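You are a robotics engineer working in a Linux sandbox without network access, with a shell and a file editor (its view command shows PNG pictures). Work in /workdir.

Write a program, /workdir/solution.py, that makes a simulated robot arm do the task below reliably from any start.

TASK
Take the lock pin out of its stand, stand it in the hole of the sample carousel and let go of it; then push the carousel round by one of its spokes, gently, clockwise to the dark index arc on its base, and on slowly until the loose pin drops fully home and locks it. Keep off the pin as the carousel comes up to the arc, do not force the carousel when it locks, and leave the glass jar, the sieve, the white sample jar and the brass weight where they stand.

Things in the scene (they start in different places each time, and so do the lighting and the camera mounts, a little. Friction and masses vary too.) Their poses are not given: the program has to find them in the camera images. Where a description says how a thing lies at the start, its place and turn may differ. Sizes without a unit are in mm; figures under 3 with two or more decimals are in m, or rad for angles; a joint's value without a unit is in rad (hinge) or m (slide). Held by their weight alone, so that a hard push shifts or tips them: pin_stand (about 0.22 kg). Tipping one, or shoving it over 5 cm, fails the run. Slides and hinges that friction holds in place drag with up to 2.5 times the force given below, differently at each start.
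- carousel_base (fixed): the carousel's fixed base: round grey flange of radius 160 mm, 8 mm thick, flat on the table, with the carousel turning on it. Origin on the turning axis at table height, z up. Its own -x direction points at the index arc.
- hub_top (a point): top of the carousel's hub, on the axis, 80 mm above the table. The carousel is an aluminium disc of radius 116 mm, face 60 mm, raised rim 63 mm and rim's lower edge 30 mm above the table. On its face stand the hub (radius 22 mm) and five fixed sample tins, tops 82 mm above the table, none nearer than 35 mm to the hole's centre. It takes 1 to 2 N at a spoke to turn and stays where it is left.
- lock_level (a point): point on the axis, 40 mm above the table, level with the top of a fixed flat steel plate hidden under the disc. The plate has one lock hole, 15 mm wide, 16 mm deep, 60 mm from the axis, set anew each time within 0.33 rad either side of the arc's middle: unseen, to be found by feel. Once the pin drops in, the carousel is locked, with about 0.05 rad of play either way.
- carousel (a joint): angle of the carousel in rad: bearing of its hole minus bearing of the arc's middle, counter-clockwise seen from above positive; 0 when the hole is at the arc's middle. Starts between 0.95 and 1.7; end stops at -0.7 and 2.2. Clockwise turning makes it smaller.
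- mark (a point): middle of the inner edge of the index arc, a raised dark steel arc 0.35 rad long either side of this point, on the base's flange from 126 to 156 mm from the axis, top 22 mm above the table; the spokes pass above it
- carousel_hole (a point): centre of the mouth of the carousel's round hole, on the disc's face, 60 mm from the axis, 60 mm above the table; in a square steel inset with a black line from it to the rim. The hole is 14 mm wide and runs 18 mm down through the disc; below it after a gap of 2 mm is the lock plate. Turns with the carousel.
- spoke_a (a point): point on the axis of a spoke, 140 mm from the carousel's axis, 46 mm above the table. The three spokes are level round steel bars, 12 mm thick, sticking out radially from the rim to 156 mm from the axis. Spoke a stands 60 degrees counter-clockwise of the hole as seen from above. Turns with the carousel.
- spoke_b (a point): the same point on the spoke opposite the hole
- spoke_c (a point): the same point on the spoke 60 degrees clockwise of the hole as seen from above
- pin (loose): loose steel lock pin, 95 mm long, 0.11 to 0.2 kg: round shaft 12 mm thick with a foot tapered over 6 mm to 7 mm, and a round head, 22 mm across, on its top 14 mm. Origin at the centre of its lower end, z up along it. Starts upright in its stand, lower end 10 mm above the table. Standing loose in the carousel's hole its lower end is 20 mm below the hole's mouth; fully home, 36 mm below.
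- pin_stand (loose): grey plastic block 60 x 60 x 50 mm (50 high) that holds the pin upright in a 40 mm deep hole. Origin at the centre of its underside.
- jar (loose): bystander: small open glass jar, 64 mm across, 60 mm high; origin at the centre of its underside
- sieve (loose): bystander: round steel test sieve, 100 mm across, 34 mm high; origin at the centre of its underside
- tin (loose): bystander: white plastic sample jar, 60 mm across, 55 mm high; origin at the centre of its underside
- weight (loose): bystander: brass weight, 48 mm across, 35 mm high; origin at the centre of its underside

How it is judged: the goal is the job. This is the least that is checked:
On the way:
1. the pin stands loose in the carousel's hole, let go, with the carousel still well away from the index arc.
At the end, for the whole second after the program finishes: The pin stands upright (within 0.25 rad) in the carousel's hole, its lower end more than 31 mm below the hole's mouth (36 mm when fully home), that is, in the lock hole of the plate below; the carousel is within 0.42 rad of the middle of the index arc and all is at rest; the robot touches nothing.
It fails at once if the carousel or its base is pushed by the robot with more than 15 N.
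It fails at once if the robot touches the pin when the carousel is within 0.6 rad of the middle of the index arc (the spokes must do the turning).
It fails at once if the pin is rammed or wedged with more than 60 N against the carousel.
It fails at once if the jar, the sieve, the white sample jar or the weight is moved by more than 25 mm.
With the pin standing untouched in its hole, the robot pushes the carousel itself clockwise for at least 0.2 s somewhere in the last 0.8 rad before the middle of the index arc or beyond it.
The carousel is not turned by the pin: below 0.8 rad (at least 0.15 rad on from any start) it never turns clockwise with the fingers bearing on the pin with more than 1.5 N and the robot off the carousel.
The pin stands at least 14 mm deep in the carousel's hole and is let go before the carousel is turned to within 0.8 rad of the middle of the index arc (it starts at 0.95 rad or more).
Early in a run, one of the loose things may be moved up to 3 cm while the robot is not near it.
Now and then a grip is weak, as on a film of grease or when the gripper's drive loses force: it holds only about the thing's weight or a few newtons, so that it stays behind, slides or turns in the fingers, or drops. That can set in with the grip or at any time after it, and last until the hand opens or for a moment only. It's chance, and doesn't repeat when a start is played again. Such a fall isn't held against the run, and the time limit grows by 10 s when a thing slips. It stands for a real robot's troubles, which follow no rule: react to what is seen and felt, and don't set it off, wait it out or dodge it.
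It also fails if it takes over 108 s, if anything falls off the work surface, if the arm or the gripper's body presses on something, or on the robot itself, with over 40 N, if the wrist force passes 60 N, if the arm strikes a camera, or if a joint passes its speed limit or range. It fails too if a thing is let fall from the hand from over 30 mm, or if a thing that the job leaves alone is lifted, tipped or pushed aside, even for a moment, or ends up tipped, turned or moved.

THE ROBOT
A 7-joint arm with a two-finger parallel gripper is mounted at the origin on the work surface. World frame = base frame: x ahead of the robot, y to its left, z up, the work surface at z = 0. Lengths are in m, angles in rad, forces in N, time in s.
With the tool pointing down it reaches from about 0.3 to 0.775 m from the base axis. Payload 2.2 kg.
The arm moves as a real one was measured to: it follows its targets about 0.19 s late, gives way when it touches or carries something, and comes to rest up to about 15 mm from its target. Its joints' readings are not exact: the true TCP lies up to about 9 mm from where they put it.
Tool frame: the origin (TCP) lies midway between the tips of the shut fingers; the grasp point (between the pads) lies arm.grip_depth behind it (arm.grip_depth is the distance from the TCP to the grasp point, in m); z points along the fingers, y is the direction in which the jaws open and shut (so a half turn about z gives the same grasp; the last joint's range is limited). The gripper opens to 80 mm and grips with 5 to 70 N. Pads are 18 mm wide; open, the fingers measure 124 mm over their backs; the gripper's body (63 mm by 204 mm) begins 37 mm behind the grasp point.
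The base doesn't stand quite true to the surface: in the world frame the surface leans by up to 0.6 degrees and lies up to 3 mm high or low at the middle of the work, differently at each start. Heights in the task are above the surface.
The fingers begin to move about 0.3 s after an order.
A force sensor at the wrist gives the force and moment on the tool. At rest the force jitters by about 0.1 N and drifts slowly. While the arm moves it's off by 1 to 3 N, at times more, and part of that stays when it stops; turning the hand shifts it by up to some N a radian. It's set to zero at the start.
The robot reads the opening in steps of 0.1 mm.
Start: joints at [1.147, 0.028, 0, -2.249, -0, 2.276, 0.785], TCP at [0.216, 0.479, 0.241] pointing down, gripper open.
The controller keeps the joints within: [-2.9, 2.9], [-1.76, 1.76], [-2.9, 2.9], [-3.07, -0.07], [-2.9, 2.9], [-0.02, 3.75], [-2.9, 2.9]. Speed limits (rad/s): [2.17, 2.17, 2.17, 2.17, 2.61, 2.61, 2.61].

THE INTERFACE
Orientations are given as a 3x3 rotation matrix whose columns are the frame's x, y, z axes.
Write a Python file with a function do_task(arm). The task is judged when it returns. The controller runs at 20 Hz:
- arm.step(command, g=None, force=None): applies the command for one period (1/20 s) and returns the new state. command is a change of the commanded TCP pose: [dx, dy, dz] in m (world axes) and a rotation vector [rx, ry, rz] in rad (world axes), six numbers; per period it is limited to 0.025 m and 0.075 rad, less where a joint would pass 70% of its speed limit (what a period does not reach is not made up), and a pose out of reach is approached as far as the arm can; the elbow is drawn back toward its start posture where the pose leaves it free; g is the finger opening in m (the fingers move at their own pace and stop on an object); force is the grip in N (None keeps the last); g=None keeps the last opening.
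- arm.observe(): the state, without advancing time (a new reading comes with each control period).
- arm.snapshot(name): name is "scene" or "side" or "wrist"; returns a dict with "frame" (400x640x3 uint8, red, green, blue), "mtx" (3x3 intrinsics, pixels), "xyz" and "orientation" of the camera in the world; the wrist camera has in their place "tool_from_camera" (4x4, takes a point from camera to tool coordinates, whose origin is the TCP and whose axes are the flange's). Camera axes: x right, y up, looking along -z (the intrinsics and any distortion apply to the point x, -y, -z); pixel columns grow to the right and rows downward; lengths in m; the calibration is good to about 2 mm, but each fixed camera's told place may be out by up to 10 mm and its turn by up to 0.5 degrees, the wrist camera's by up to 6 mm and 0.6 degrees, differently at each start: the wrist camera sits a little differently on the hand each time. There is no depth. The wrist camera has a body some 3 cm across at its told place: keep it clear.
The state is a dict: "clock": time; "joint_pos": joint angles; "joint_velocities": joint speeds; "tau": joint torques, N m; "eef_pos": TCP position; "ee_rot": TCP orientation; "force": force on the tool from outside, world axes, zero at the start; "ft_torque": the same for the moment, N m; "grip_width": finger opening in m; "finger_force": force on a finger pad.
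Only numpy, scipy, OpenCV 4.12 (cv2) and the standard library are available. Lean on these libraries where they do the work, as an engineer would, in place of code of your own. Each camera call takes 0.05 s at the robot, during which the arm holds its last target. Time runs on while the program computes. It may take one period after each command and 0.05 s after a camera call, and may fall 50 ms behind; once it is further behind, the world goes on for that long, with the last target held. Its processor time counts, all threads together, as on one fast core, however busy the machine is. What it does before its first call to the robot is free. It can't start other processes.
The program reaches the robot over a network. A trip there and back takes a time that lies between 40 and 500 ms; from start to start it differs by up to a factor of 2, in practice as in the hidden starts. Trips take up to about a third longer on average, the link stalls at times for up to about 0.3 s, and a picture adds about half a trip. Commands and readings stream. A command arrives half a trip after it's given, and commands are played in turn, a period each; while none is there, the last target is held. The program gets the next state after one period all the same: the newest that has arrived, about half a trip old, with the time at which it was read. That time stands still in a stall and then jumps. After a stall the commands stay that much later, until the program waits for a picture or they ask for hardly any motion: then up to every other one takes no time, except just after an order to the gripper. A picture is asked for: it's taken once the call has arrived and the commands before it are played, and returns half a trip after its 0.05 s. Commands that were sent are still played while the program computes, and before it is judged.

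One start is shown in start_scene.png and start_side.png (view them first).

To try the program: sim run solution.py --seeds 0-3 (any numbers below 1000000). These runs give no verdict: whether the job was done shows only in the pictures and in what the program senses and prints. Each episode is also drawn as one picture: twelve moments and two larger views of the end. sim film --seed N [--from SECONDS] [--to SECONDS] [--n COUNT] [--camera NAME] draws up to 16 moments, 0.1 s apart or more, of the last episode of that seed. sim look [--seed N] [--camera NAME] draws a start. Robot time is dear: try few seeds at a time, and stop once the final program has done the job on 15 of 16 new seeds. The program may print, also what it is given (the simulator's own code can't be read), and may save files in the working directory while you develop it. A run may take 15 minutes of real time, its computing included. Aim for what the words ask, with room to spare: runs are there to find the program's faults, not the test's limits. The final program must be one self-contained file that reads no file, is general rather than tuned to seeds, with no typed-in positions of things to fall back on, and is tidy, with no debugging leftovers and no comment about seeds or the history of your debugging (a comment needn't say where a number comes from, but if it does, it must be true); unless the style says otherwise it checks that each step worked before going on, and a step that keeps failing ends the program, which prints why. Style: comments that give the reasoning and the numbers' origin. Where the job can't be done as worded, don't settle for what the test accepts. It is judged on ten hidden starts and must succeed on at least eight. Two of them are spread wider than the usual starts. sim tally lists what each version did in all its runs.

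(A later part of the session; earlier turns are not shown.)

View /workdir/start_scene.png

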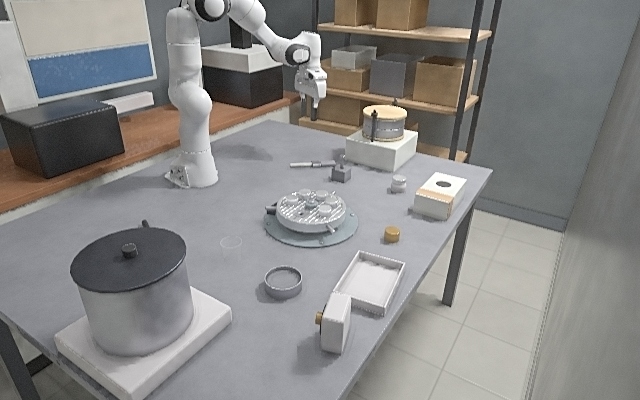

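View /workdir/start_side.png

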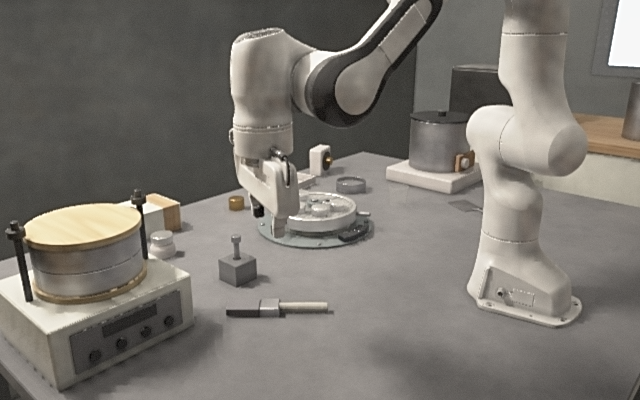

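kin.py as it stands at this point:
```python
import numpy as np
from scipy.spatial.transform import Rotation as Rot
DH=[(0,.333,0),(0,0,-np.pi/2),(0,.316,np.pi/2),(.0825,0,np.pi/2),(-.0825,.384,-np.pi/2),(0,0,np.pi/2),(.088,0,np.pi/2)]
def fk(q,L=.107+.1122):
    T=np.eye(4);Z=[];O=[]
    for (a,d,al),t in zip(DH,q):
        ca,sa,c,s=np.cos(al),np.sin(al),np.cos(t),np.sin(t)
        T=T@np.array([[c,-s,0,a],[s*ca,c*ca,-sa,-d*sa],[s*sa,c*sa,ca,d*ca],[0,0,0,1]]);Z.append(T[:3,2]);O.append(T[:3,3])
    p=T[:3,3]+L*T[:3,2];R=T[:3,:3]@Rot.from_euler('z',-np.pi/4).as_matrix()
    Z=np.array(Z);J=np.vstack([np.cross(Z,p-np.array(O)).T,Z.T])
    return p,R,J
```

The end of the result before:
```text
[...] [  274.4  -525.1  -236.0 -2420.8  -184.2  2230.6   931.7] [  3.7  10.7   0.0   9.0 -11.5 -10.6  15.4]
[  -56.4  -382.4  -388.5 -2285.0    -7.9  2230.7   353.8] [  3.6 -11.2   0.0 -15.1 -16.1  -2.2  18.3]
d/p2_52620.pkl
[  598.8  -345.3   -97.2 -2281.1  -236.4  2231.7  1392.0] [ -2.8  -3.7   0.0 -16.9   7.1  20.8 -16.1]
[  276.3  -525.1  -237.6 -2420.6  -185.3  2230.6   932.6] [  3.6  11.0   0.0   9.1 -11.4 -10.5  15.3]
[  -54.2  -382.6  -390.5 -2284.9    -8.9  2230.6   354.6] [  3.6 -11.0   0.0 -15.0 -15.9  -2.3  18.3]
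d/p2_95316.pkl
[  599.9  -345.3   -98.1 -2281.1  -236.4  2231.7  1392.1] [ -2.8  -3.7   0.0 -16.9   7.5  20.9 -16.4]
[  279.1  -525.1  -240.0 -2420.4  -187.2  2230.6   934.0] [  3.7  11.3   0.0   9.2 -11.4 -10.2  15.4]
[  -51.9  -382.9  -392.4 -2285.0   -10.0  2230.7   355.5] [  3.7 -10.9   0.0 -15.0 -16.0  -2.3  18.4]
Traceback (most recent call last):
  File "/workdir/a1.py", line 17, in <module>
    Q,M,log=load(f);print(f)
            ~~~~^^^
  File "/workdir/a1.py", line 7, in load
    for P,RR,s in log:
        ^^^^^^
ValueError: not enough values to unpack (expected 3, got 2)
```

```bash
cd /workdir; cat > a2.py <<'E'
import pickle,numpy as np,glob
from kin import *
from scipy.optimize import least_squares
np.set_printoptions(precision=2,suppress=True,linewidth=170,floatmode='fixed')
out,log=pickle.load(open('d/p3_54454.pkl','rb'))
T=np.array([s['clock'] for _,_,s in log]);M=np.array([s['joint_pos'] for _,_,s in log])
Q=[];JJ=[]
for P,RR,s in log:
    q=s['joint_pos'].copy();k=[0,1,3,4,5,6];q[2]=0
    for it in range(5):
        p,R,J=fk(q);e=np.r_[P-p,Rot.from_matrix(RR@R.T).as_rotvec()]
        q[k]+=np.linalg.solve(J[:,k],e)
    Q.append(q);JJ.append(fk(s['joint_pos'],.107)[2])
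Q=np.array(Q);JJ=np.array(JJ)
t0=np.median(T-np.arange(len(T))*.05);tc=t0+np.arange(len(T))*.05
ok=np.r_[True,np.diff(T)>0];Mi=np.array([np.interp(tc,T[ok],M[ok,j]) for j in range(7)]).T
V=np.zeros_like(Mi);V[3:-3]=(Mi[6:]-Mi[:-6])/.3
Kq=np.array([40,30,50,25,35,25,10.])
def tq(x,L):
    Qd=np.array([np.interp(tc-x[2],tc,Q[:,j]) for j in range(7)]).T
    J=np.array([fk(m,L)[2] for m in Mi]) if L else JJ
    K=np.einsum('nai,a,naj->nij',J,np.r_[[x[0]]*3,[x[1]]*3],J)+np.diag(Kq)
    return np.einsum('nij,nj->ni',K,Qd-Mi)
mv=(abs(V)>.006);mv[:300]=0
def res(x):
    t=tq(x,0);r=[]
    for j in range(7):
        m=mv[:,j]
        if m.sum()<5:continue
        A=np.c_[np.sign(V[m,j]),np.ones(m.sum())];c=np.linalg.lstsq(A,t[m,j],rcond=None)[0];r.append((t[m,j]-A@c)/abs(c[0]))
    return np.concatenate(r)
r=least_squares(res,[500,15,.3],x_scale=[100,5,.05],loss='soft_l1',f_scale=.1);print(r.x,np.std(r.fun))
t=tq(r.x,0)
for i in range(520,len(T),9):print(i,t[i],V[i]*1e3)
E
python3 a2.py
```

```text
[666.37  28.61   0.32] 0.08705053211726411
520 [-0.93 -0.05  0.48 -0.41 -0.80 -0.42 -0.09] [-0.08  0.03  0.06  0.04  0.12 -0.09  0.01]
529 [-0.93 -0.28  0.48 -0.42 -0.80 -0.38 -0.10] [-1.07  0.04 -0.04 -9.93 -0.09 -0.02  0.01]
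538 [-0.94 -1.79  0.47 -0.23 -0.80 -0.09 -0.12] [ -1.30   0.04  -0.02 -12.78  -0.20  -0.11   0.09]
547 [-1.01 -2.89  0.41 -0.54 -0.81  0.04 -0.14] [ -1.49  -5.34  -0.02 -17.08  -0.14   0.06  -0.06]
556 [-1.00 -3.15  0.42 -0.57 -0.82  0.23 -0.17] [ -1.39 -28.28   0.00 -34.16  -0.39  -0.01   0.06]
565 [-1.01 -3.10  0.42 -0.55 -0.82  0.42 -0.19] [ -1.51 -26.30   0.07 -33.44  -0.47   0.00  -0.05]
574 [-1.01 -3.09  0.43 -0.53 -0.83  0.61 -0.22] [ -1.50 -26.52  -0.06 -33.17  -0.35  -0.03   0.08]
583 [-1.01 -3.08  0.44 -0.51 -0.84  0.79 -0.24] [ -1.47 -26.55   0.01 -33.08  -0.46   0.00   0.06]
592 [-0.95 -2.87  0.49 -0.05 -0.84  1.00 -0.26] [ -0.41 -12.22  -0.01 -13.01  -0.25   0.03  -0.04]
601 [-0.94 -2.82  0.50  0.02 -0.84  1.02 -0.26] [ 0.01 -0.02 -0.01  0.00 -0.03  0.06  0.01]
610 [-0.76 -2.53  0.65  1.30 -0.84  1.23 -0.25] [-0.04  0.10  0.09 -0.00  0.03  0.11 -0.04]
619 [-0.64 -2.07  0.72  2.44 -0.84  1.35 -0.24] [-0.02 -0.09  1.54  9.50  0.04  0.32 -0.10]
628 [-0.60 -0.63  0.70  2.26 -0.83  1.07 -0.21] [-0.08  0.08  1.39 14.74 -0.09 -0.05 -0.06]
637 [-0.55  0.29  0.68  2.18 -0.82  0.84 -0.19] [ 0.01 23.94  1.32 30.10 -0.04  0.05  0.03]
646 [-0.50  0.20  0.68  2.21 -0.80  0.66 -0.16] [-0.03 26.71  1.11 33.44 -0.06 -0.03 -0.08]
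655 [-0.43  0.22  0.69  2.18 -0.79  0.46 -0.14] [ 0.03 26.32  1.16 33.32 -0.01  0.10 -0.06]
664 [-0.41  0.14  0.66  1.81 -0.78  0.22 -0.12] [-0.03 19.23  0.48 22.56 -0.07 -0.05  0.00]
673 [-0.42 -0.02  0.65  1.65 -0.77  0.17 -0.12] [-0.11 -0.06 -0.06  0.41  0.06 -0.06 -0.02]
682 [-1.07  0.06  0.12  1.63 -0.84  0.15 -0.26] [-15.70   1.91   0.02   2.83  -1.30  -0.00   0.03]
691 [-1.10  0.05  0.13  1.64 -0.93  0.14 -0.52] [-15.31   2.79  -0.02   3.54  -1.63   0.02  -4.84]
700 [-1.24  0.06  0.02  1.63 -0.94  0.11 -0.57] [-17.11   2.94  -0.04   3.82   0.04   0.01 -17.45]
709 [-1.35  0.06 -0.07  1.63 -0.94  0.09 -0.56] [-16.98   3.14  -0.03   4.01   0.02  -0.03 -17.65]
718 [-1.46  0.06 -0.17  1.62 -0.94  0.06 -0.55] [-17.21   3.40  -0.03   4.37   0.03   0.12 -17.65]
727 [-1.53  0.06 -0.23  1.62 -0.93  0.04 -0.55] [-17.22   3.56   0.01   4.75   0.06  -0.05 -17.71]
736 [-1.62  0.07 -0.30  1.61 -0.94  0.01 -0.55] [-8.26  2.40 -0.02  2.59  0.03 -0.03 -7.73]
745 [-1.51  0.06 -0.21  1.60 -0.93  0.00 -0.55] [-0.04 -0.01  0.04  0.08 -0.06  0.02  0.06]
754 [-0.54  0.03  0.59  1.51 -0.91 -0.01 -0.51] [-0.03  0.02  0.78  0.09  0.04  0.06  0.03]
763 [ 0.48 -0.02  1.08  1.33 -0.82 -0.04 -0.31] [ 0.02 -0.02 14.73  0.01 -0.08  0.01 -0.03]
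772 [ 1.00 -0.05  0.96  1.14 -0.71 -0.07 -0.06] [ 0.05  0.03 13.41 -0.00  0.03 -0.06 -0.03]
781 [ 1.33 -0.08  0.84  0.97 -0.58 -0.10  0.21] [10.70 -0.00  5.88  0.06  0.02 -0.01  1.98]
790 [ 1.40 -0.11  0.68  0.81 -0.54 -0.12  0.31] [12.99 -0.01  5.06 -0.02 -0.06 -0.04 17.70]
799 [ 1.48 -0.14  0.57  0.67 -0.55 -0.14  0.31] [13.66  0.05  4.29  0.01  0.07 -0.03 18.21]
808 [ 1.56 -0.17  0.49  0.54 -0.56 -0.16  0.31] [11.77  0.07  2.12  0.06  0.03  0.02 13.54]
817 [ 1.51 -0.17  0.44  0.52 -0.55 -0.16  0.31] [-0.05  0.04  0.06  0.03  0.02 -0.03  0.02]
826 [ 1.50  0.19  0.43  0.26 -0.55 -0.12  0.31] [ 0.08  8.84  0.01 -0.02  0.01  0.01 -0.02]
835 [ 1.45  0.13  0.39  0.33 -0.56  0.34  0.31] [ 0.40 17.00 -0.02 -0.01  0.00  0.02  0.18]
844 [ 1.40  0.12  0.35  0.37 -0.56  0.80  0.31] [ 0.35 16.23  0.05 -0.05  0.01 -0.07  0.29]
853 [ 1.36  0.15  0.30  0.33 -0.56  1.12  0.31] [ 0.42 19.65 -0.02  0.09  0.07 17.26  0.24]
862 [ 1.32  0.15  0.27  0.10 -0.56  1.10  0.32] [ 0.37 20.84  0.03 -0.06 -0.03 20.44  0.01]
871 [ 1.29  0.18  0.25 -0.13 -0.56  1.08  0.32] [ 0.27 20.72 -0.13 -0.12  0.05 20.61  0.06]
880 [ 1.26  0.28  0.22 -0.31 -0.56  1.08  0.32] [ 0.13 14.96 -0.02 -2.73 -0.08 17.60  0.01]
889 [ 1.23  0.10  0.19 -0.21 -0.55  1.09  0.32] [ 0.20  1.27 -0.08 -0.04  0.00  1.38 -0.01]
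898 [ 1.22 -0.01  0.18 -0.14 -0.55  1.08  0.32] [ 0.18 -0.00  0.05  0.06  0.09  0.05  0.03]
907 [ 1.19 -1.91  0.16  1.12 -0.55  1.08  0.32] [ 0.24  0.04  0.03  0.02 -0.04 -0.04  0.01]
916 [ 1.17 -3.41  0.15  2.10 -0.55  0.98  0.32] [  0.24 -13.37   0.05   0.10  -0.01  -0.01   0.02]
925 [ 1.15 -3.22  0.14  1.89 -0.55  0.48  0.33] [  0.20 -16.48  -0.03  -0.03   0.01  -0.05  -0.01]
934 [ 1.13 -3.21  0.13  1.83 -0.54  0.02  0.33] [  0.16 -16.29   0.06   0.01  -0.08   0.08  -0.00]
943 [ 1.12 -3.18  0.12  1.77 -0.54 -0.44  0.33] [  0.24 -16.65  -0.08  -0.02  -0.08  -3.34   0.08]
952 [ 1.11 -3.18  0.11  1.86 -0.54 -0.55  0.33] [  0.06 -18.25  -0.05   5.48   0.02 -23.13  -0.01]
961 [ 1.10 -2.94  0.11  1.73 -0.54 -0.57  0.33] [-0.07 -2.96  0.05  0.19 -0.04 -2.95  0.00]
```

```bash
cd /workdir; sed -i '/^mv=/,$d' a2.py; cat >> a2.py <<'E'
TA=np.array([s['tau'] for _,_,s in log]);TA=np.array([np.interp(tc,T[ok],TA[ok,j]) for j in range(7)]).T
Js={L:np.array([fk(m,L)[2] for m in Mi]) for L in(.107,.16,.2192)}
sl=slice(330,None)
for L,J in Js.items():
  def tq(x):
    Qd=np.array([np.interp(tc-x[2],tc,Q[:,j]) for j in range(7)]).T
    K=np.einsum('nai,a,naj->nij',J,np.r_[[x[0]]*3,[x[1]]*3],J)+np.diag(Kq*x[3])
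    return np.einsum('nij,nj->ni',K,Qd-Mi-x[4]*V)
  def res(x):
    d=(TA-tq(x))[sl];A=np.c_[np.ones(len(d)),Mi[sl][:,[1,3]]]
    return (d-A@np.linalg.lstsq(A,d,rcond=None)[0]).ravel()
  r=least_squares(res,[500,15,.2,1,.1],x_scale=[100,5,.05,.1,.05]);print(L,r.x,np.std(r.fun.reshape(-1,7),0))
  if L==.107: t=tq(r.x)
for j in range(7):
    print(j,[np.percentile(t[330:,j][sg*V[330:,j]>.001],[10,50,90]) for sg in(-1,1) if (sg*V[330:,j]>.001).any()])
E
python3 a2.py
```

```text
0.107 [448.66  16.98   0.21   0.72   0.13] [0.11 0.07 0.17 0.11 0.06 0.08 0.05]
0.16 [442.55  12.10   0.19   0.75   0.16] [0.11 0.12 0.17 0.14 0.06 0.12 0.06]
0.2192 [392.64   3.52   0.18   0.82   0.17] [0.12 0.21 0.19 0.20 0.06 0.16 0.09]
0 [array([-1.05, -0.73, -0.67]), array([0.90, 0.96, 1.04])]
1 [array([-2.24, -2.11, -1.96]), array([0.04, 0.09, 0.19])]
2 [array([0.34, 0.48, 0.63])]
3 [array([-0.40, -0.34, -0.14]), array([1.11, 1.13, 1.49])]
4 [array([-0.61, -0.56, -0.53])]
5 [array([-0.42, -0.40, -0.38]), array([0.71, 0.72, 0.80])]
6 [array([-0.35, -0.34, -0.34]), array([0.20, 0.21, 0.21])]
```

```bash
cd /workdir; cat > v3.py <<'E'
import pickle,glob,cv2,numpy as np
tags='54454 73205 52620 75451 22567 95316 36459 60453'.split()
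rows=[]
for t in tags:
    out,log=pickle.load(open(f'd/p2_{t}.pkl','rb'))
    m=np.median([o['frame'] for o in out if o['name']=='wrist'],0).astype(np.uint8)[...,::-1]
    rows.append(cv2.resize(np.hstack([m[290:,30:140],m[290:,385:495]]),None,fx=4,fy=4,interpolation=cv2.INTER_CUBIC))
    print([round(o['state']['clock'],2) for o in out],[round(log[i][2]['clock'],2) for i in (0,1,2,3,59,60,61)],out[1]['state']['grip_width'],out[1]['mtx'][0],out[1]['tool_from_camera'][:3,3])
im=np.vstack([np.hstack(rows[i:i+2]) for i in (0,2,4,6)])
cv2.imwrite('v0.png',np.clip(im*1.7,0,255))
ims=[]
for t in ('73205','75451'):
    o=pickle.load(open(f'd/p2_{t}.pkl','rb'))[0][3]
    ims.append(cv2.resize(o['frame'][:290,150:540,::-1],None,fx=2.5,fy=2.5,interpolation=cv2.INTER_CUBIC))
cv2.imwrite('v1.png',np.hstack(ims))
E
python3 v3.py
```

View /workdir/v0.png

View /workdir/v1.png

```text
[0.16, 0.39, 3.62, 5.85, 6.08, 6.3, 8.53] [0.44, 0.49, 0.54, 0.58, 3.39, 3.67, 3.72] 0.080475 [428.92752817   0.         316.5269143 ] [ 0.07280762  0.01516292 -0.09074177]
[0.23, 0.52, 3.82, 6.12, 6.42, 6.73, 9.03] [0.57, 0.62, 0.67, 0.72, 3.52, 3.87, 3.92] 0.080475 [428.92752817   0.         316.5269143 ] [ 0.07280831  0.01515432 -0.09073957]
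[0.18, 0.43, 3.69, 5.95, 6.2, 6.45, 8.71] [0.48, 0.53, 0.58, 0.63, 3.43, 3.74, 3.79] 0.080475 [428.92752817   0.         316.5269143 ] [ 0.07280678  0.01514155 -0.09073595]
[0.21, 0.5, 3.79, 6.08, 6.36, 6.65, 9.03] [0.55, 0.6, 0.64, 0.7, 3.5, 3.84, 3.89] 0.080475 [428.92752817   0.         316.5269143 ] [ 0.07280973  0.01515663 -0.09074044]
[0.19, 0.45, 3.71, 6.17, 6.42, 6.68, 8.94] [0.5, 0.55, 0.6, 0.65, 3.45, 3.76, 3.81] 0.080475 [428.92752817   0.         316.5269143 ] [ 0.07280788  0.01515488 -0.09073964]
[0.21, 0.49, 3.85, 6.14, 6.43, 6.72, 9.01] [0.54, 0.59, 0.64, 0.68, 3.49, 3.9, 3.95] 0.080475 [428.92752817   0.         316.5269143 ] [ 0.07280688  0.01514701 -0.09073738]
[0.19, 0.47, 3.76, 6.03, 6.31, 6.57, 8.84] [0.52, 0.57, 0.62, 0.68, 3.47, 3.81, 3.85] 0.080475 [428.92752817   0.         316.5269143 ] [ 0.07280936  0.0151555  -0.09074007]
[0.17, 0.38, 3.62, 5.85, 6.07, 6.29, 8.53] [0.43, 0.48, 0.53, 0.58, 3.38, 3.67, 3.72] 0.080475 [428.92752817   0.         316.5269143 ] [ 0.0728121   0.01514929 -0.09073891]
[ WARN:0@0.642] global loadsave.cpp:1063 imwrite_ Unsupported depth image for selected encoder is fallbacked to CV_8U.
```

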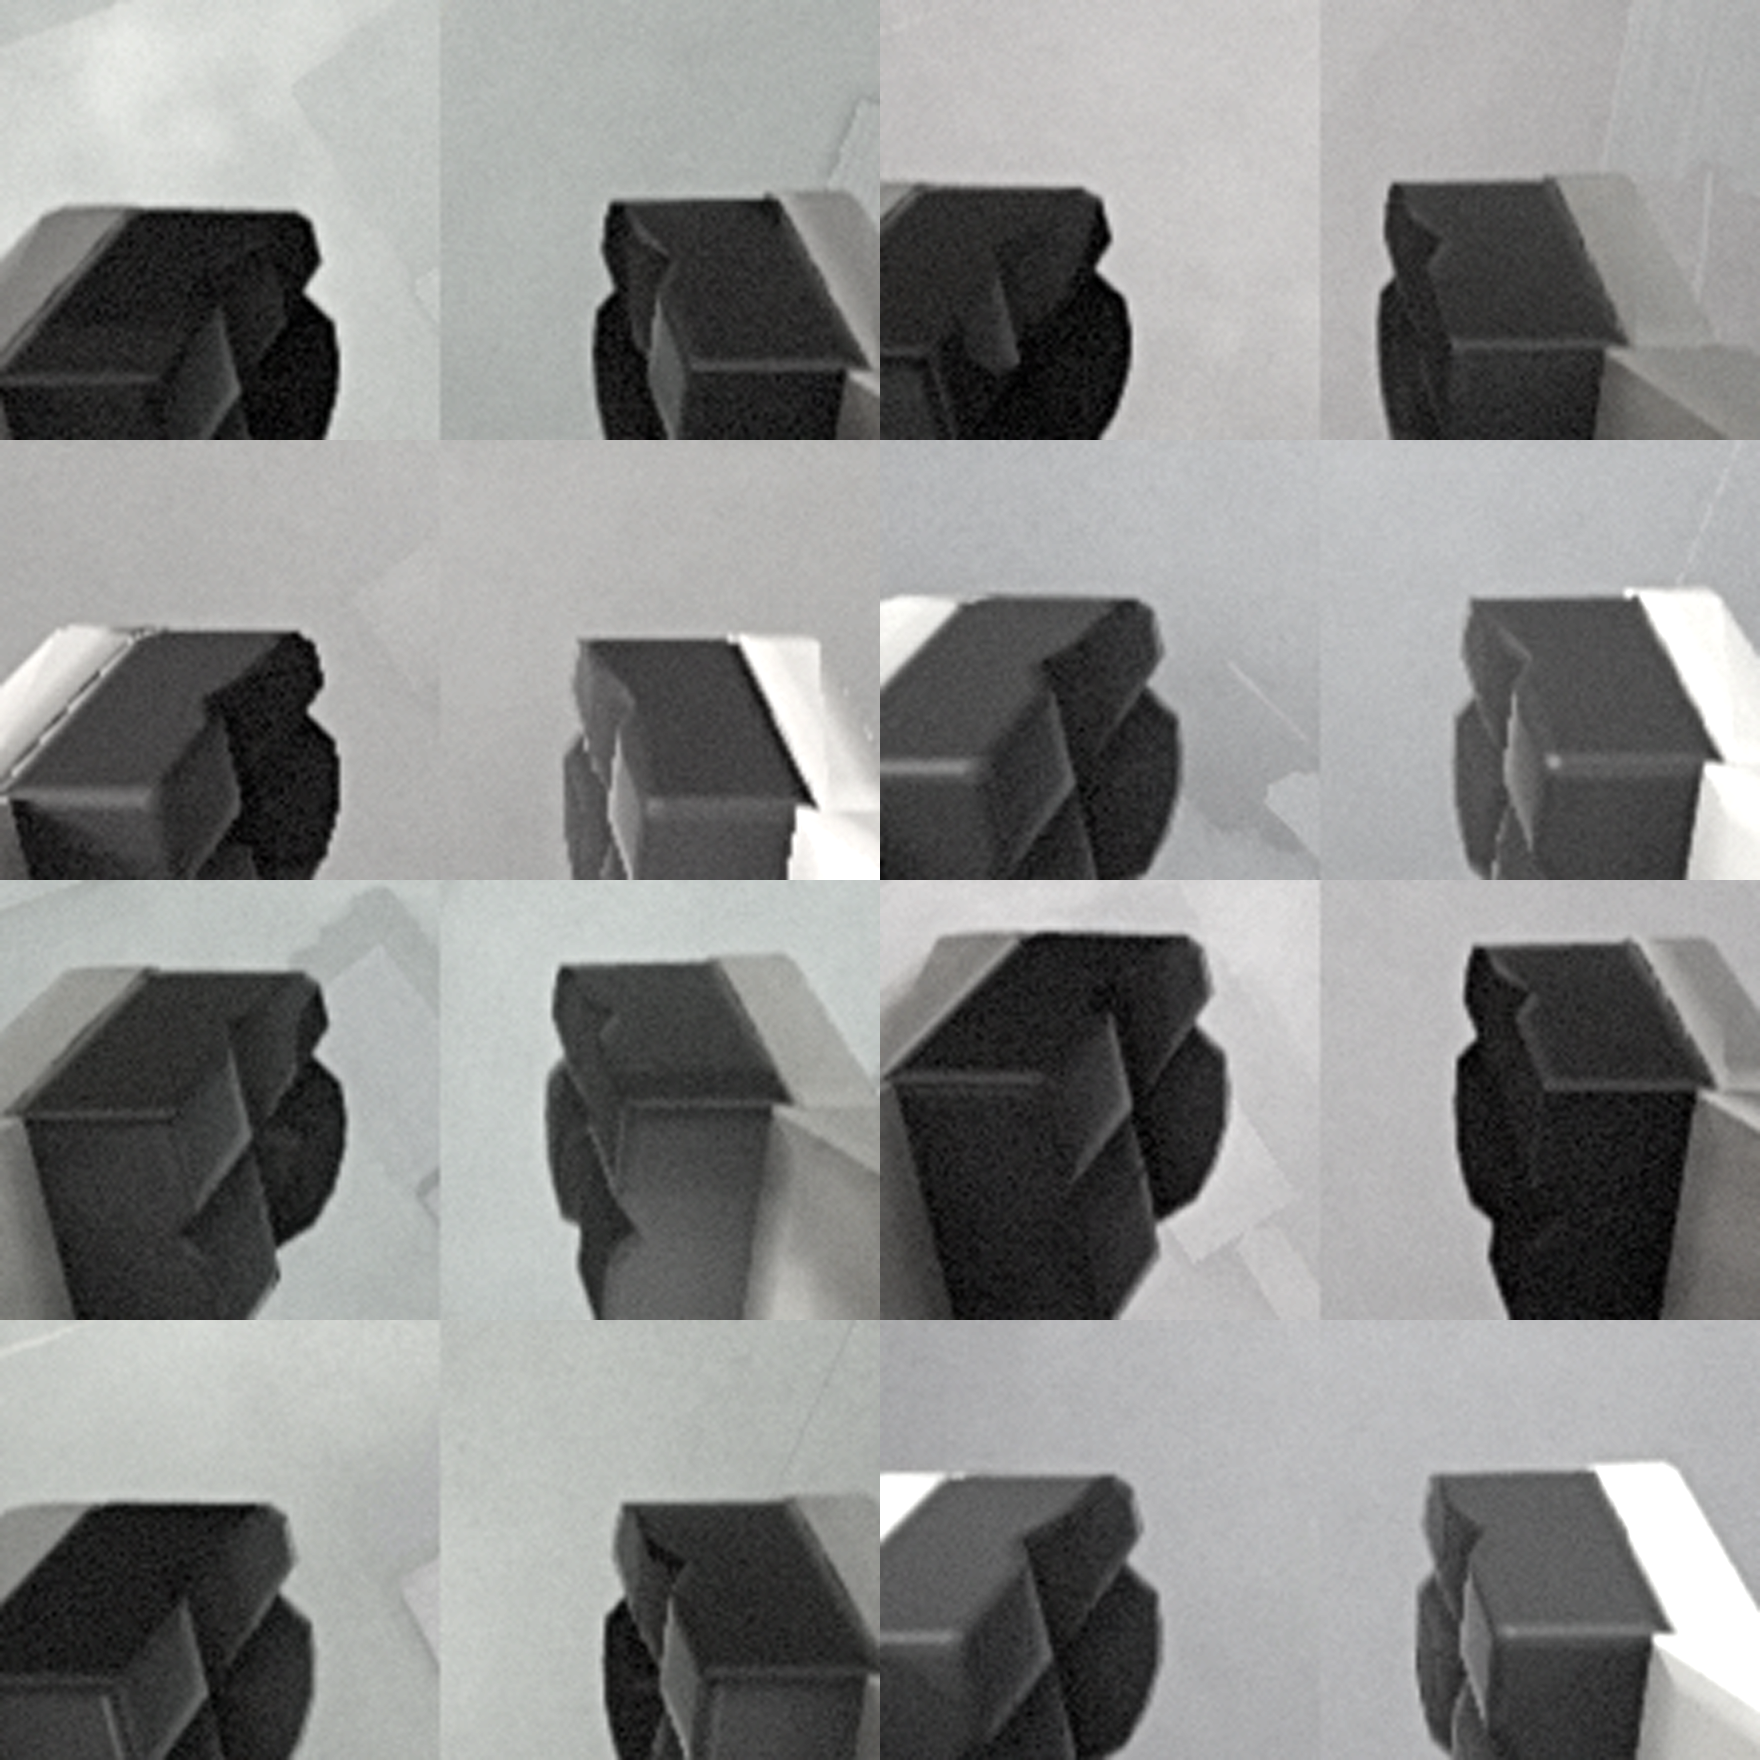

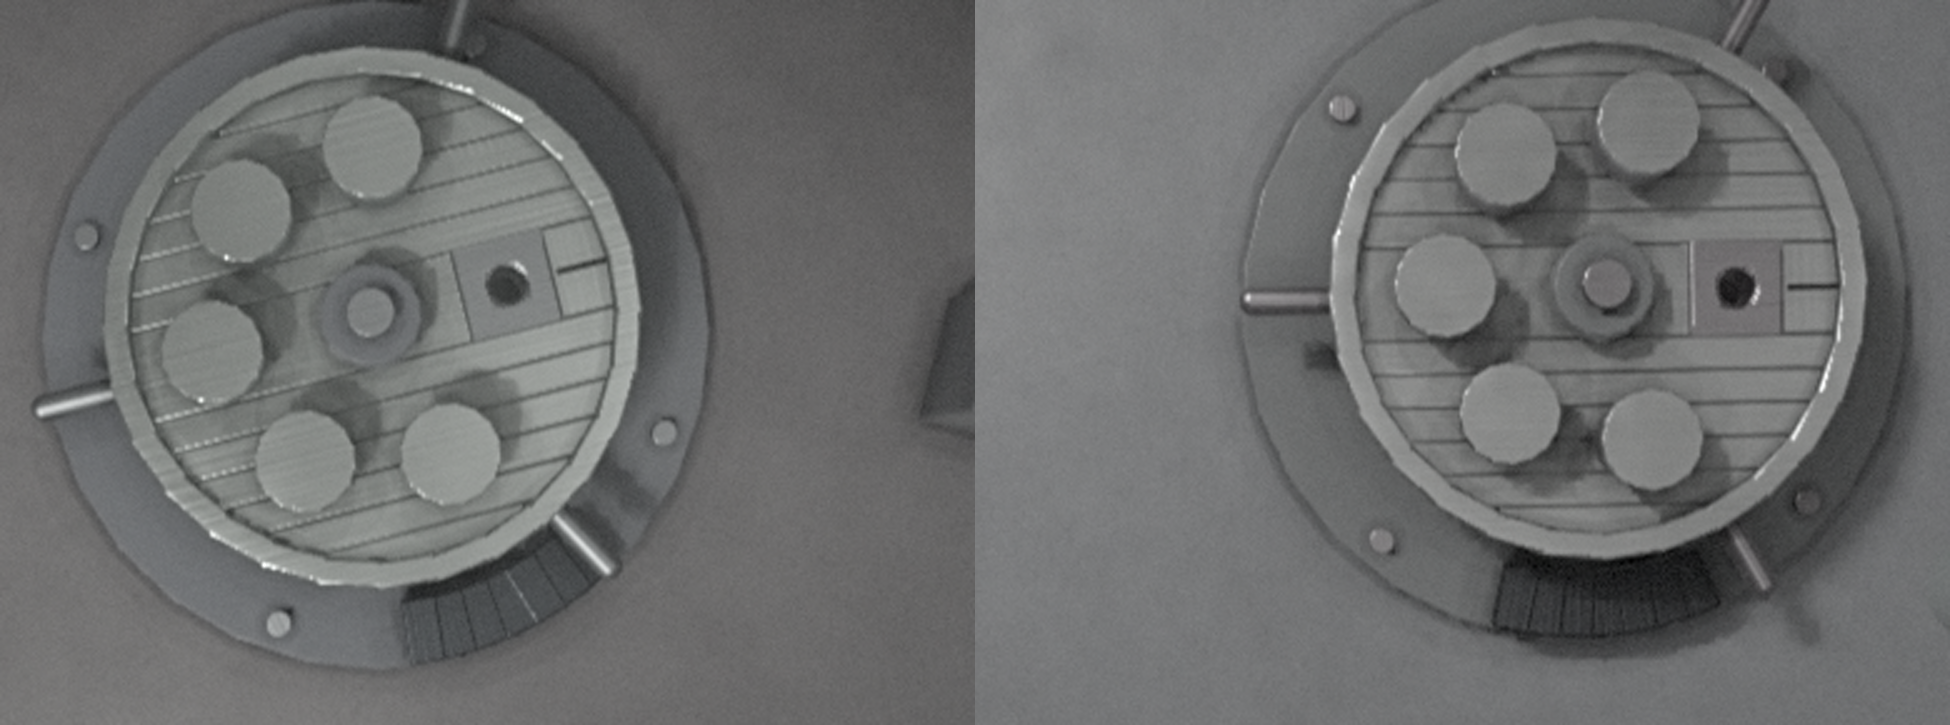

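```bash
cd /workdir; cat > per.py <<'E'
import cv2
import numpy as np
from scipy.ndimage import map_coordinates
from scipy.optimize import least_squares
from scipy.spatial.transform import Rotation

cv2.setNumThreads(1)
UP = np.array([0.0, 0.0, 1.0])
FACE_Z, RIM_Z, TIN_Z, ARC_Z, SPOKE_Z, STAND_Z = 0.060, 0.063, 0.082, 0.022, 0.046, 0.050
HOLE_AT=.06
RIM_OUT,RIM_IN=.116,.106
TIN_AT,TIN_R=.068,.021
TIN_BEARINGS=np.radians([75,127.5,180,-127.5,-75])

def radial(a):
    a = np.asarray(a, float)
    return np.stack([np.cos(a), np.sin(a), 0 * a], -1)

def wrap(a):
    return (a + np.pi) % (2 * np.pi) - np.pi

class View:
    def __init__(self, shot, state, mount_shift):
        self.frame, self.mtx = shot["frame"], shot["mtx"]
        self.image = cv2.GaussianBlur(self.frame.astype(np.float32), (0, 0), 0.8)
        self.tcp, self.tool = np.array(state["eef_pos"]), np.array(state["ee_rot"])
        self.mount = shot["tool_from_camera"]
        self.rot = self.tool @ self.mount[:3, :3] @ np.diag([1.0, -1.0, -1.0])
        self.set_shift(mount_shift)

    def set_shift(self, shift):
        self.eye = self.tcp + self.tool @ (self.mount[:3, 3] + shift)

    def project(self, points):
        p = (points - self.eye) @ self.rot @ self.mtx.T
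        return p[..., :2] / p[..., 2:]

    def on_plane(self, pixels, z):
        rays = np.c_[pixels, np.ones(len(pixels))] @ np.linalg.inv(self.mtx).T @ self.rot.T
        return self.eye + rays * ((z - self.eye[2]) / rays[:, 2:])

    def sample(self, pixels):
        """Colours at the pixels; NaN outside the picture."""
        uv = pixels.reshape(-1, pixels.shape[-2], 2).astype(np.float32)
        out = cv2.remap(self.image, uv, None, cv2.INTER_LINEAR, borderMode=cv2.BORDER_CONSTANT, borderValue=(np.nan,) * 3)
        return out.reshape(pixels.shape[:-1] + (3,))

def circle(centre, radius, n, start=0.0, stop=2 * np.pi):
    a = start + (stop - start) * (np.arange(n) + 0.5) / n
    return np.hstack([centre + radius * radial(a), radial(a + np.pi / 2)])

def segment(a, b, n):
    s = (np.arange(n)[:, None] + 0.5) / n
    return np.hstack([a + s * (b - a), np.tile((b - a) / np.linalg.norm(b - a), (n, 1))])

def edge_normals(view, edges):
    uv = view.project(edges[:, :3])
    t = view.project(edges[:, :3] + 1e-4 * edges[:, 3:]) - uv
    return uv, t[:, ::-1] * [1, -1] / np.linalg.norm(t, axis=1, keepdims=True)

def edge_profiles(view, uv, normal, offsets):
    """Colour change per pixel across each edge point, at the given offsets along its normal."""
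    at = uv[:, None] + normal[:, None] * offsets[:, None]
    n = normal[:, None]
    t = 1.5 * n[..., ::-1] * [1, -1]
    d = sum(view.sample(at + k * t + 0.5 * n) - view.sample(at + k * t - 0.5 * n) for k in (-1, 0, 1)) / 3
    return np.sqrt(np.mean(d * d, -1))

def fit_edges(view, model, start, spread, reaches=(6, 4, 2.5, 2)):
    start = x = np.array(start, float)
    spread = np.array(spread, float)
    for reach in reaches:
        uv, normal = edge_normals(view, model(x))
        offsets = np.arange(-reach, reach + 0.01, 0.25)
        g = edge_profiles(view, uv, normal, offsets)
        seen = np.isfinite(g).all(1)
        g = np.nan_to_num(g)
        peak = np.zeros_like(g, bool)
        peak[:, 1:-1] = (g[:, 1:-1] >= g[:, :-2]) & (g[:, 1:-1] > g[:, 2:]) & (g[:, 1:-1] > 1.0)
        score = peak * np.sqrt(g) * np.exp(-0.5 * (offsets / reach) ** 2)
        found = seen & peak.any(1)
        target = uv + normal * offsets[score.argmax(1), None]
        def misfit(x):
            return np.sum((view.project(model(x)[:, :3]) - target) * normal, 1)
        x = least_squares(lambda x: np.r_[misfit(x)[found], (x - start) / spread], x, x_scale=spread, loss="cauchy", f_scale=reach / 4, max_nfev=6).x
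    good = found & (abs(misfit(x)) < 1.0)
    return x, good.sum() / max(seen.sum(), len(seen) / 3), good

def carousel_edges(x, k=None):
    c, a = x[:3], x[3]
    ro,ri,ta,tr=(RIM_OUT,RIM_IN,TIN_AT,TIN_R) if len(x)==4 else x[4:8]
    tb=TIN_BEARINGS if len(x)==4 else x[8:]
    parts = [circle(c + RIM_Z * UP, ro, 72), circle(c + RIM_Z * UP, ri, 48)]
    parts += [circle(c + TIN_Z * UP + ta * radial(a + b), tr, 20) for b in tb]
    parts.append(segment(c+FACE_Z*UP+.082*radial(a),c+FACE_Z*UP+.1*radial(a),1))
    return np.vstack(parts)

CELL = 0.002
def plan_gradient(view, z, lo, hi):
    """Edge directions (doubled angle, so that their polarity drops out) of the picture laid on a level plane"""
    xs, ys = np.arange(lo[0], hi[0], CELL), np.arange(lo[1], hi[1], CELL)
    grid = np.stack(np.broadcast_arrays(xs[None], ys[:, None], z), -1)
    plan = view.sample(view.project(grid))
    gx, gy = (np.nan_to_num(cv2.Sobel(plan, cv2.CV_32F, *d, scale=1 / 8)) for d in ((1, 0), (0, 1)))
    xx, yy, xy = (gx * gx).mean(2), (gy * gy).mean(2), (gx * gy).mean(2)
    norm = xx + yy + 1.5 ** 2
    return grid, [cv2.GaussianBlur(f / norm, (0, 0), 0.7) for f in (yy - xx, -2 * xy)]

def outline_score(field, edges):
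    """How well the outline (given about the origin) matches at each cell: -1 to 1."""
    ij = np.rint(edges[:, :2] / CELL).astype(int)
    r = abs(ij).max()
    a = 2 * np.arctan2(edges[:, 4], edges[:, 3])
    total = 0
    for f, w in zip(field, (np.cos(a), np.sin(a))):
        kernel = np.zeros((2 * r + 1, 2 * r + 1), np.float32)
        np.add.at(kernel, (ij[:, 1] + r, ij[:, 0] + r), w / len(w))
        total = total + cv2.filter2D(f, -1, kernel, borderType=cv2.BORDER_CONSTANT)
    return total

def footprint(view, z):
    p = view.on_plane(np.array([[0, 0], [640, 0], [0, 400], [640, 400]]), z)
    return p.min(0), p.max(0)

def find_carousel(view, level=0.0):
    grid, field = plan_gradient(view, level+RIM_Z, *footprint(view, RIM_Z))
    score = outline_score(field, np.vstack([circle(0 * UP, r, 180) for r in (RIM_OUT, RIM_IN)]))
    c = grid.reshape(-1, 3)[score.argmax()] - RIM_Z * UP
    x, q,_ = fit_edges(view, lambda x: carousel_edges(np.r_[x, 0])[:120], c, [.01, .01, .01])
    angles = np.arange(0, 2 * np.pi, 0.02)
    tins = np.vstack([carousel_edges(np.r_[x, a])[120:220] for a in angles])
    g = np.nan_to_num(edge_profiles(view, *edge_normals(view, tins), np.array([-1., 0, 1]))).max(1)
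    sc=np.minimum(g, 6).reshape(len(angles), -1).mean(1)
    holes=view.sample(view.project(x+FACE_Z*UP+HOLE_AT*radial(angles))).mean(-1)
    sc=sc/sc.max()-np.nan_to_num(holes/np.nanmedian(holes),nan=1)
    a = angles[sc.argmax()]
    return fit_edges(view, carousel_edges, np.r_[x, a], [.01, .01, .01, .1]),score.max()

def square(c, yaw, n):
    k = c + 0.03 * np.sqrt(2) * radial(yaw + np.pi / 4 + np.pi / 2 * np.arange(5))
    return [segment(k[i], k[i + 1], n) for i in range(4)]

def find_stand(view, level, lo, hi):
    grid, field = plan_gradient(view, level + STAND_Z, lo, hi)
    yaws = np.arange(0, np.pi / 2, np.pi / 30)
    scores = np.array([outline_score(field, np.vstack(square(0 * UP, a, 28))) for a in yaws])
    best=scores.max(0)
    # head seen at the cell
    _, hf = plan_gradient(view, level + .105, lo, hi)
    head = cv2.dilate(outline_score(hf, circle(0 * UP, .011, 36)), np.ones((5, 5)))
    return grid,best,head,yaws[scores.argmax(0)]

def pads(frames):
    m=np.median(frames,0).mean(2).astype(np.float32)
    m=cv2.GaussianBlur(m,(0,0),.8)
    out=[]
    for side,(c0,c1) in ((-1,(0,200)),(1,(340,540))):
        w=m[270:,c0:c1][:,::-side]
        bg=np.median(w[:,150:]); pad=np.percentile(w[:,:150],5)
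        mask=(w<(bg+pad)/2+.1*(bg-pad)).astype(np.uint8)
        mask=cv2.morphologyEx(mask,cv2.MORPH_OPEN,np.ones((5,5)))
        n,lab,st,_=cv2.connectedComponentsWithStats(mask)
        blob=lab==1+st[1:,4].argmax()
        col=np.nonzero(blob.any(0))[0].max()
        row=np.median(blob[:,col-26:col-12].argmax(0))
        out.append((c0+col+.5 if side<0 else c1-1-col-.5,270+row-.5))
    return np.array(out)
E
cat > t1.py <<'E'
import pickle,time
from per import *
np.set_printoptions(precision=4,suppress=True,linewidth=170)
tags='54454 73205 52620 75451 22567 95316 36459 60453'.split()
P=[];X=[]
for t in tags:
    out,log=pickle.load(open(f'd/p2_{t}.pkl','rb'))
    p=pads([o['frame'] for o in out if o['name']=='wrist']);P.append(p);print(t,p.ravel(),p[1,0]-p[0,0])
    for i in (2,3,6):
        v=View(out[i],out[i]['state'],np.zeros(3));t0=time.time()
        (x,q,_),s=find_carousel(v);t1=time.time()
        if i==3:
            X.append(fit_edges(v,carousel_edges,np.r_[x,RIM_OUT,RIM_IN,TIN_AT,TIN_R,TIN_BEARINGS],[.01,.01,1e-6,.01]+[.01]*4+[.1]*5)[0]); 
        grid,b,h,y=find_stand(v,x[2],*footprint(v,.05));t2=time.time()
        tot=(b+.5*h)*(np.linalg.norm(grid[...,:2]-x[:2],axis=-1)>.18);k=np.unravel_index(tot.argmax(),tot.shape)
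        t2_=tot*(np.linalg.norm(grid-grid[k],axis=-1)>.05)
        print('  ',x,'%.2f %.2f'%(q,s),grid[k][:2],'%.2f %.2f | %.2f %.2f  t %.2f %.2f'%(b[k],h[k],tot[k],t2_.max(),t1-t0,t2-t1))
print(np.mean(P,0));X=np.array(X);print(X[:,4:].mean(0),np.degrees(X[:,8:].mean(0)),X[:,4:].std(0))
E
python3 t1.py
```

```text
54454 [114.5 342.5 422.5 339.5] 308.0
   [ 0.6119 -0.0707  0.0012  4.0156] 0.86 0.48 [0.4335 0.3666] 0.55 0.88 | 0.99 0.58  t 0.30 0.27
   [ 0.6091 -0.0717  0.0029  4.0158] 0.92 0.67 [0.4487 0.303 ] 0.53 0.01 | 0.54 0.53  t 0.28 0.36
   [ 0.6054 -0.0738  0.0013  4.0186] 0.91 0.69 [ 0.6279 -0.3262] 0.46 0.27 | 0.59 0.51  t 0.29 0.29
73205 [ 92.5 336.5 398.5 334.5] 306.0
   [ 0.5761  0.001  -0.0003  4.953 ] 0.89 0.84 [0.3216 0.0804] 0.48 0.27 | 0.61 0.50  t 0.33 0.29
   [ 0.5734 -0.0005 -0.0004  4.9539] 0.95 0.82 [ 0.5526 -0.3051] 0.43 0.37 | 0.61 0.58  t 0.34 0.42
   [ 0.5704 -0.0019 -0.0052  4.9493] 0.85 0.68 [ 0.5498 -0.3063] 0.65 0.79 | 1.04 0.60  t 0.25 0.22
52620 [114.5 337.5 415.5 339.5] 301.0
   [ 0.5656  0.0158 -0.001   3.8794] 0.87 0.81 [0.6036 0.3565] 0.68 0.85 | 1.10 0.56  t 0.28 0.28
   [ 0.5651  0.0144 -0.0028  3.8855] 0.92 0.82 [0.5966 0.291 ] 0.55 0.19 | 0.65 0.52  t 0.29 0.43
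   [0.5624 0.0008 0.002  3.8102] 0.52 0.65 [ 0.3039 -0.3762] 0.41 0.24 | 0.53 0.53  t 0.33 0.28
75451 [105.5 328.5 417.5 329.5] 312.0
   [ 0.5868 -0.1085 -0.0008  5.6288] 0.89 0.48 [0.5877 0.3883] 0.50 0.85 | 0.92 0.54  t 0.31 0.25
   [ 0.5852 -0.1094  0.0006  4.722 ] 0.91 0.84 [0.3106 0.2769] 0.40 0.23 | 0.52 0.47  t 0.27 0.43
   [ 0.5831 -0.1117 -0.0021  4.7272] 0.88 0.85 [0.3038 0.0637] 0.41 0.30 | 0.56 0.53  t 0.28 0.25
22567 [116.5 312.5 411.5 310.5] 295.0
   [ 0.5745  0.1134 -0.001   4.3313] 0.98 0.87 [0.6675 0.3745] 0.41 0.24 | 0.53 0.51  t 0.30 0.27
   [ 0.5718  0.1116 -0.0028  4.332 ] 0.96 0.85 [ 0.4367 -0.279 ] 0.62 0.56 | 0.90 0.66  t 0.29 0.39
   [ 0.5678  0.1092 -0.0042  3.3982] 0.76 0.40 [ 0.4339 -0.2783] 0.53 0.85 | 0.95 0.71  t 0.27 0.23
95316 [116.5 303.5 418.5 305.5] 302.0
   [ 0.6072  0.0324 -0.0006  3.9041] 0.85 0.74 [0.3541 0.0579] 0.39 0.35 | 0.57 0.45  t 0.31 0.29
   [ 0.6062  0.0312 -0.0017  3.907 ] 0.96 0.71 [ 0.5726 -0.3111] 0.39 0.43 | 0.61 0.53  t 0.29 0.49
   [ 0.605   0.0293 -0.0059  3.9089] 0.89 0.48 [ 0.5798 -0.3543] 0.55 0.67 | 0.88 0.55  t 0.35 0.29
36459 [108.5 335.5 425.5 335. ] 317.0
   [0.5955 0.0659 0.0066 4.4776] 0.94 0.75 [0.3596 0.4183] 0.43 0.27 | 0.57 0.47  t 0.31 0.29
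   [0.5931 0.0644 0.006  4.4771] 0.95 0.76 [ 0.4286 -0.275 ] 0.56 0.50 | 0.82 0.49  t 0.31 0.42
   [0.5903 0.0626 0.0019 4.48  ] 0.88 0.50 [ 0.4258 -0.2782] 0.58 0.83 | 0.99 0.55  t 0.33 0.30
60453 [ 99.5 328.5 408.5 327.5] 309.0
   [0.5912 0.1358 0.005  4.4181] 0.90 0.80 [0.3655 0.4285] 0.44 0.35 | 0.61 0.49  t 0.29 0.30
   [0.5889 0.1336 0.0025 4.4234] 0.90 0.81 [ 0.4987 -0.269 ] 0.63 0.66 | 0.96 0.52  t 0.35 0.46
   [0.5354 0.0836 0.0037 3.1784] 0.51 0.32 [ 0.4939 -0.2702] 0.63 0.74 | 1.00 0.60  t 0.32 0.30
[[108.5    328.125 ]
 [414.75   327.6875]]
[ 0.1162  0.1059  0.0678  0.0209  1.3063  2.2336  3.1431 -2.2282 -1.3091] [  74.8457  127.9786  180.0877 -127.6674  -75.0035] [0.0001 0.0001 0.0001 0.0001 0.0052 0.0036 0.0049 0.0043 0.0041]
```

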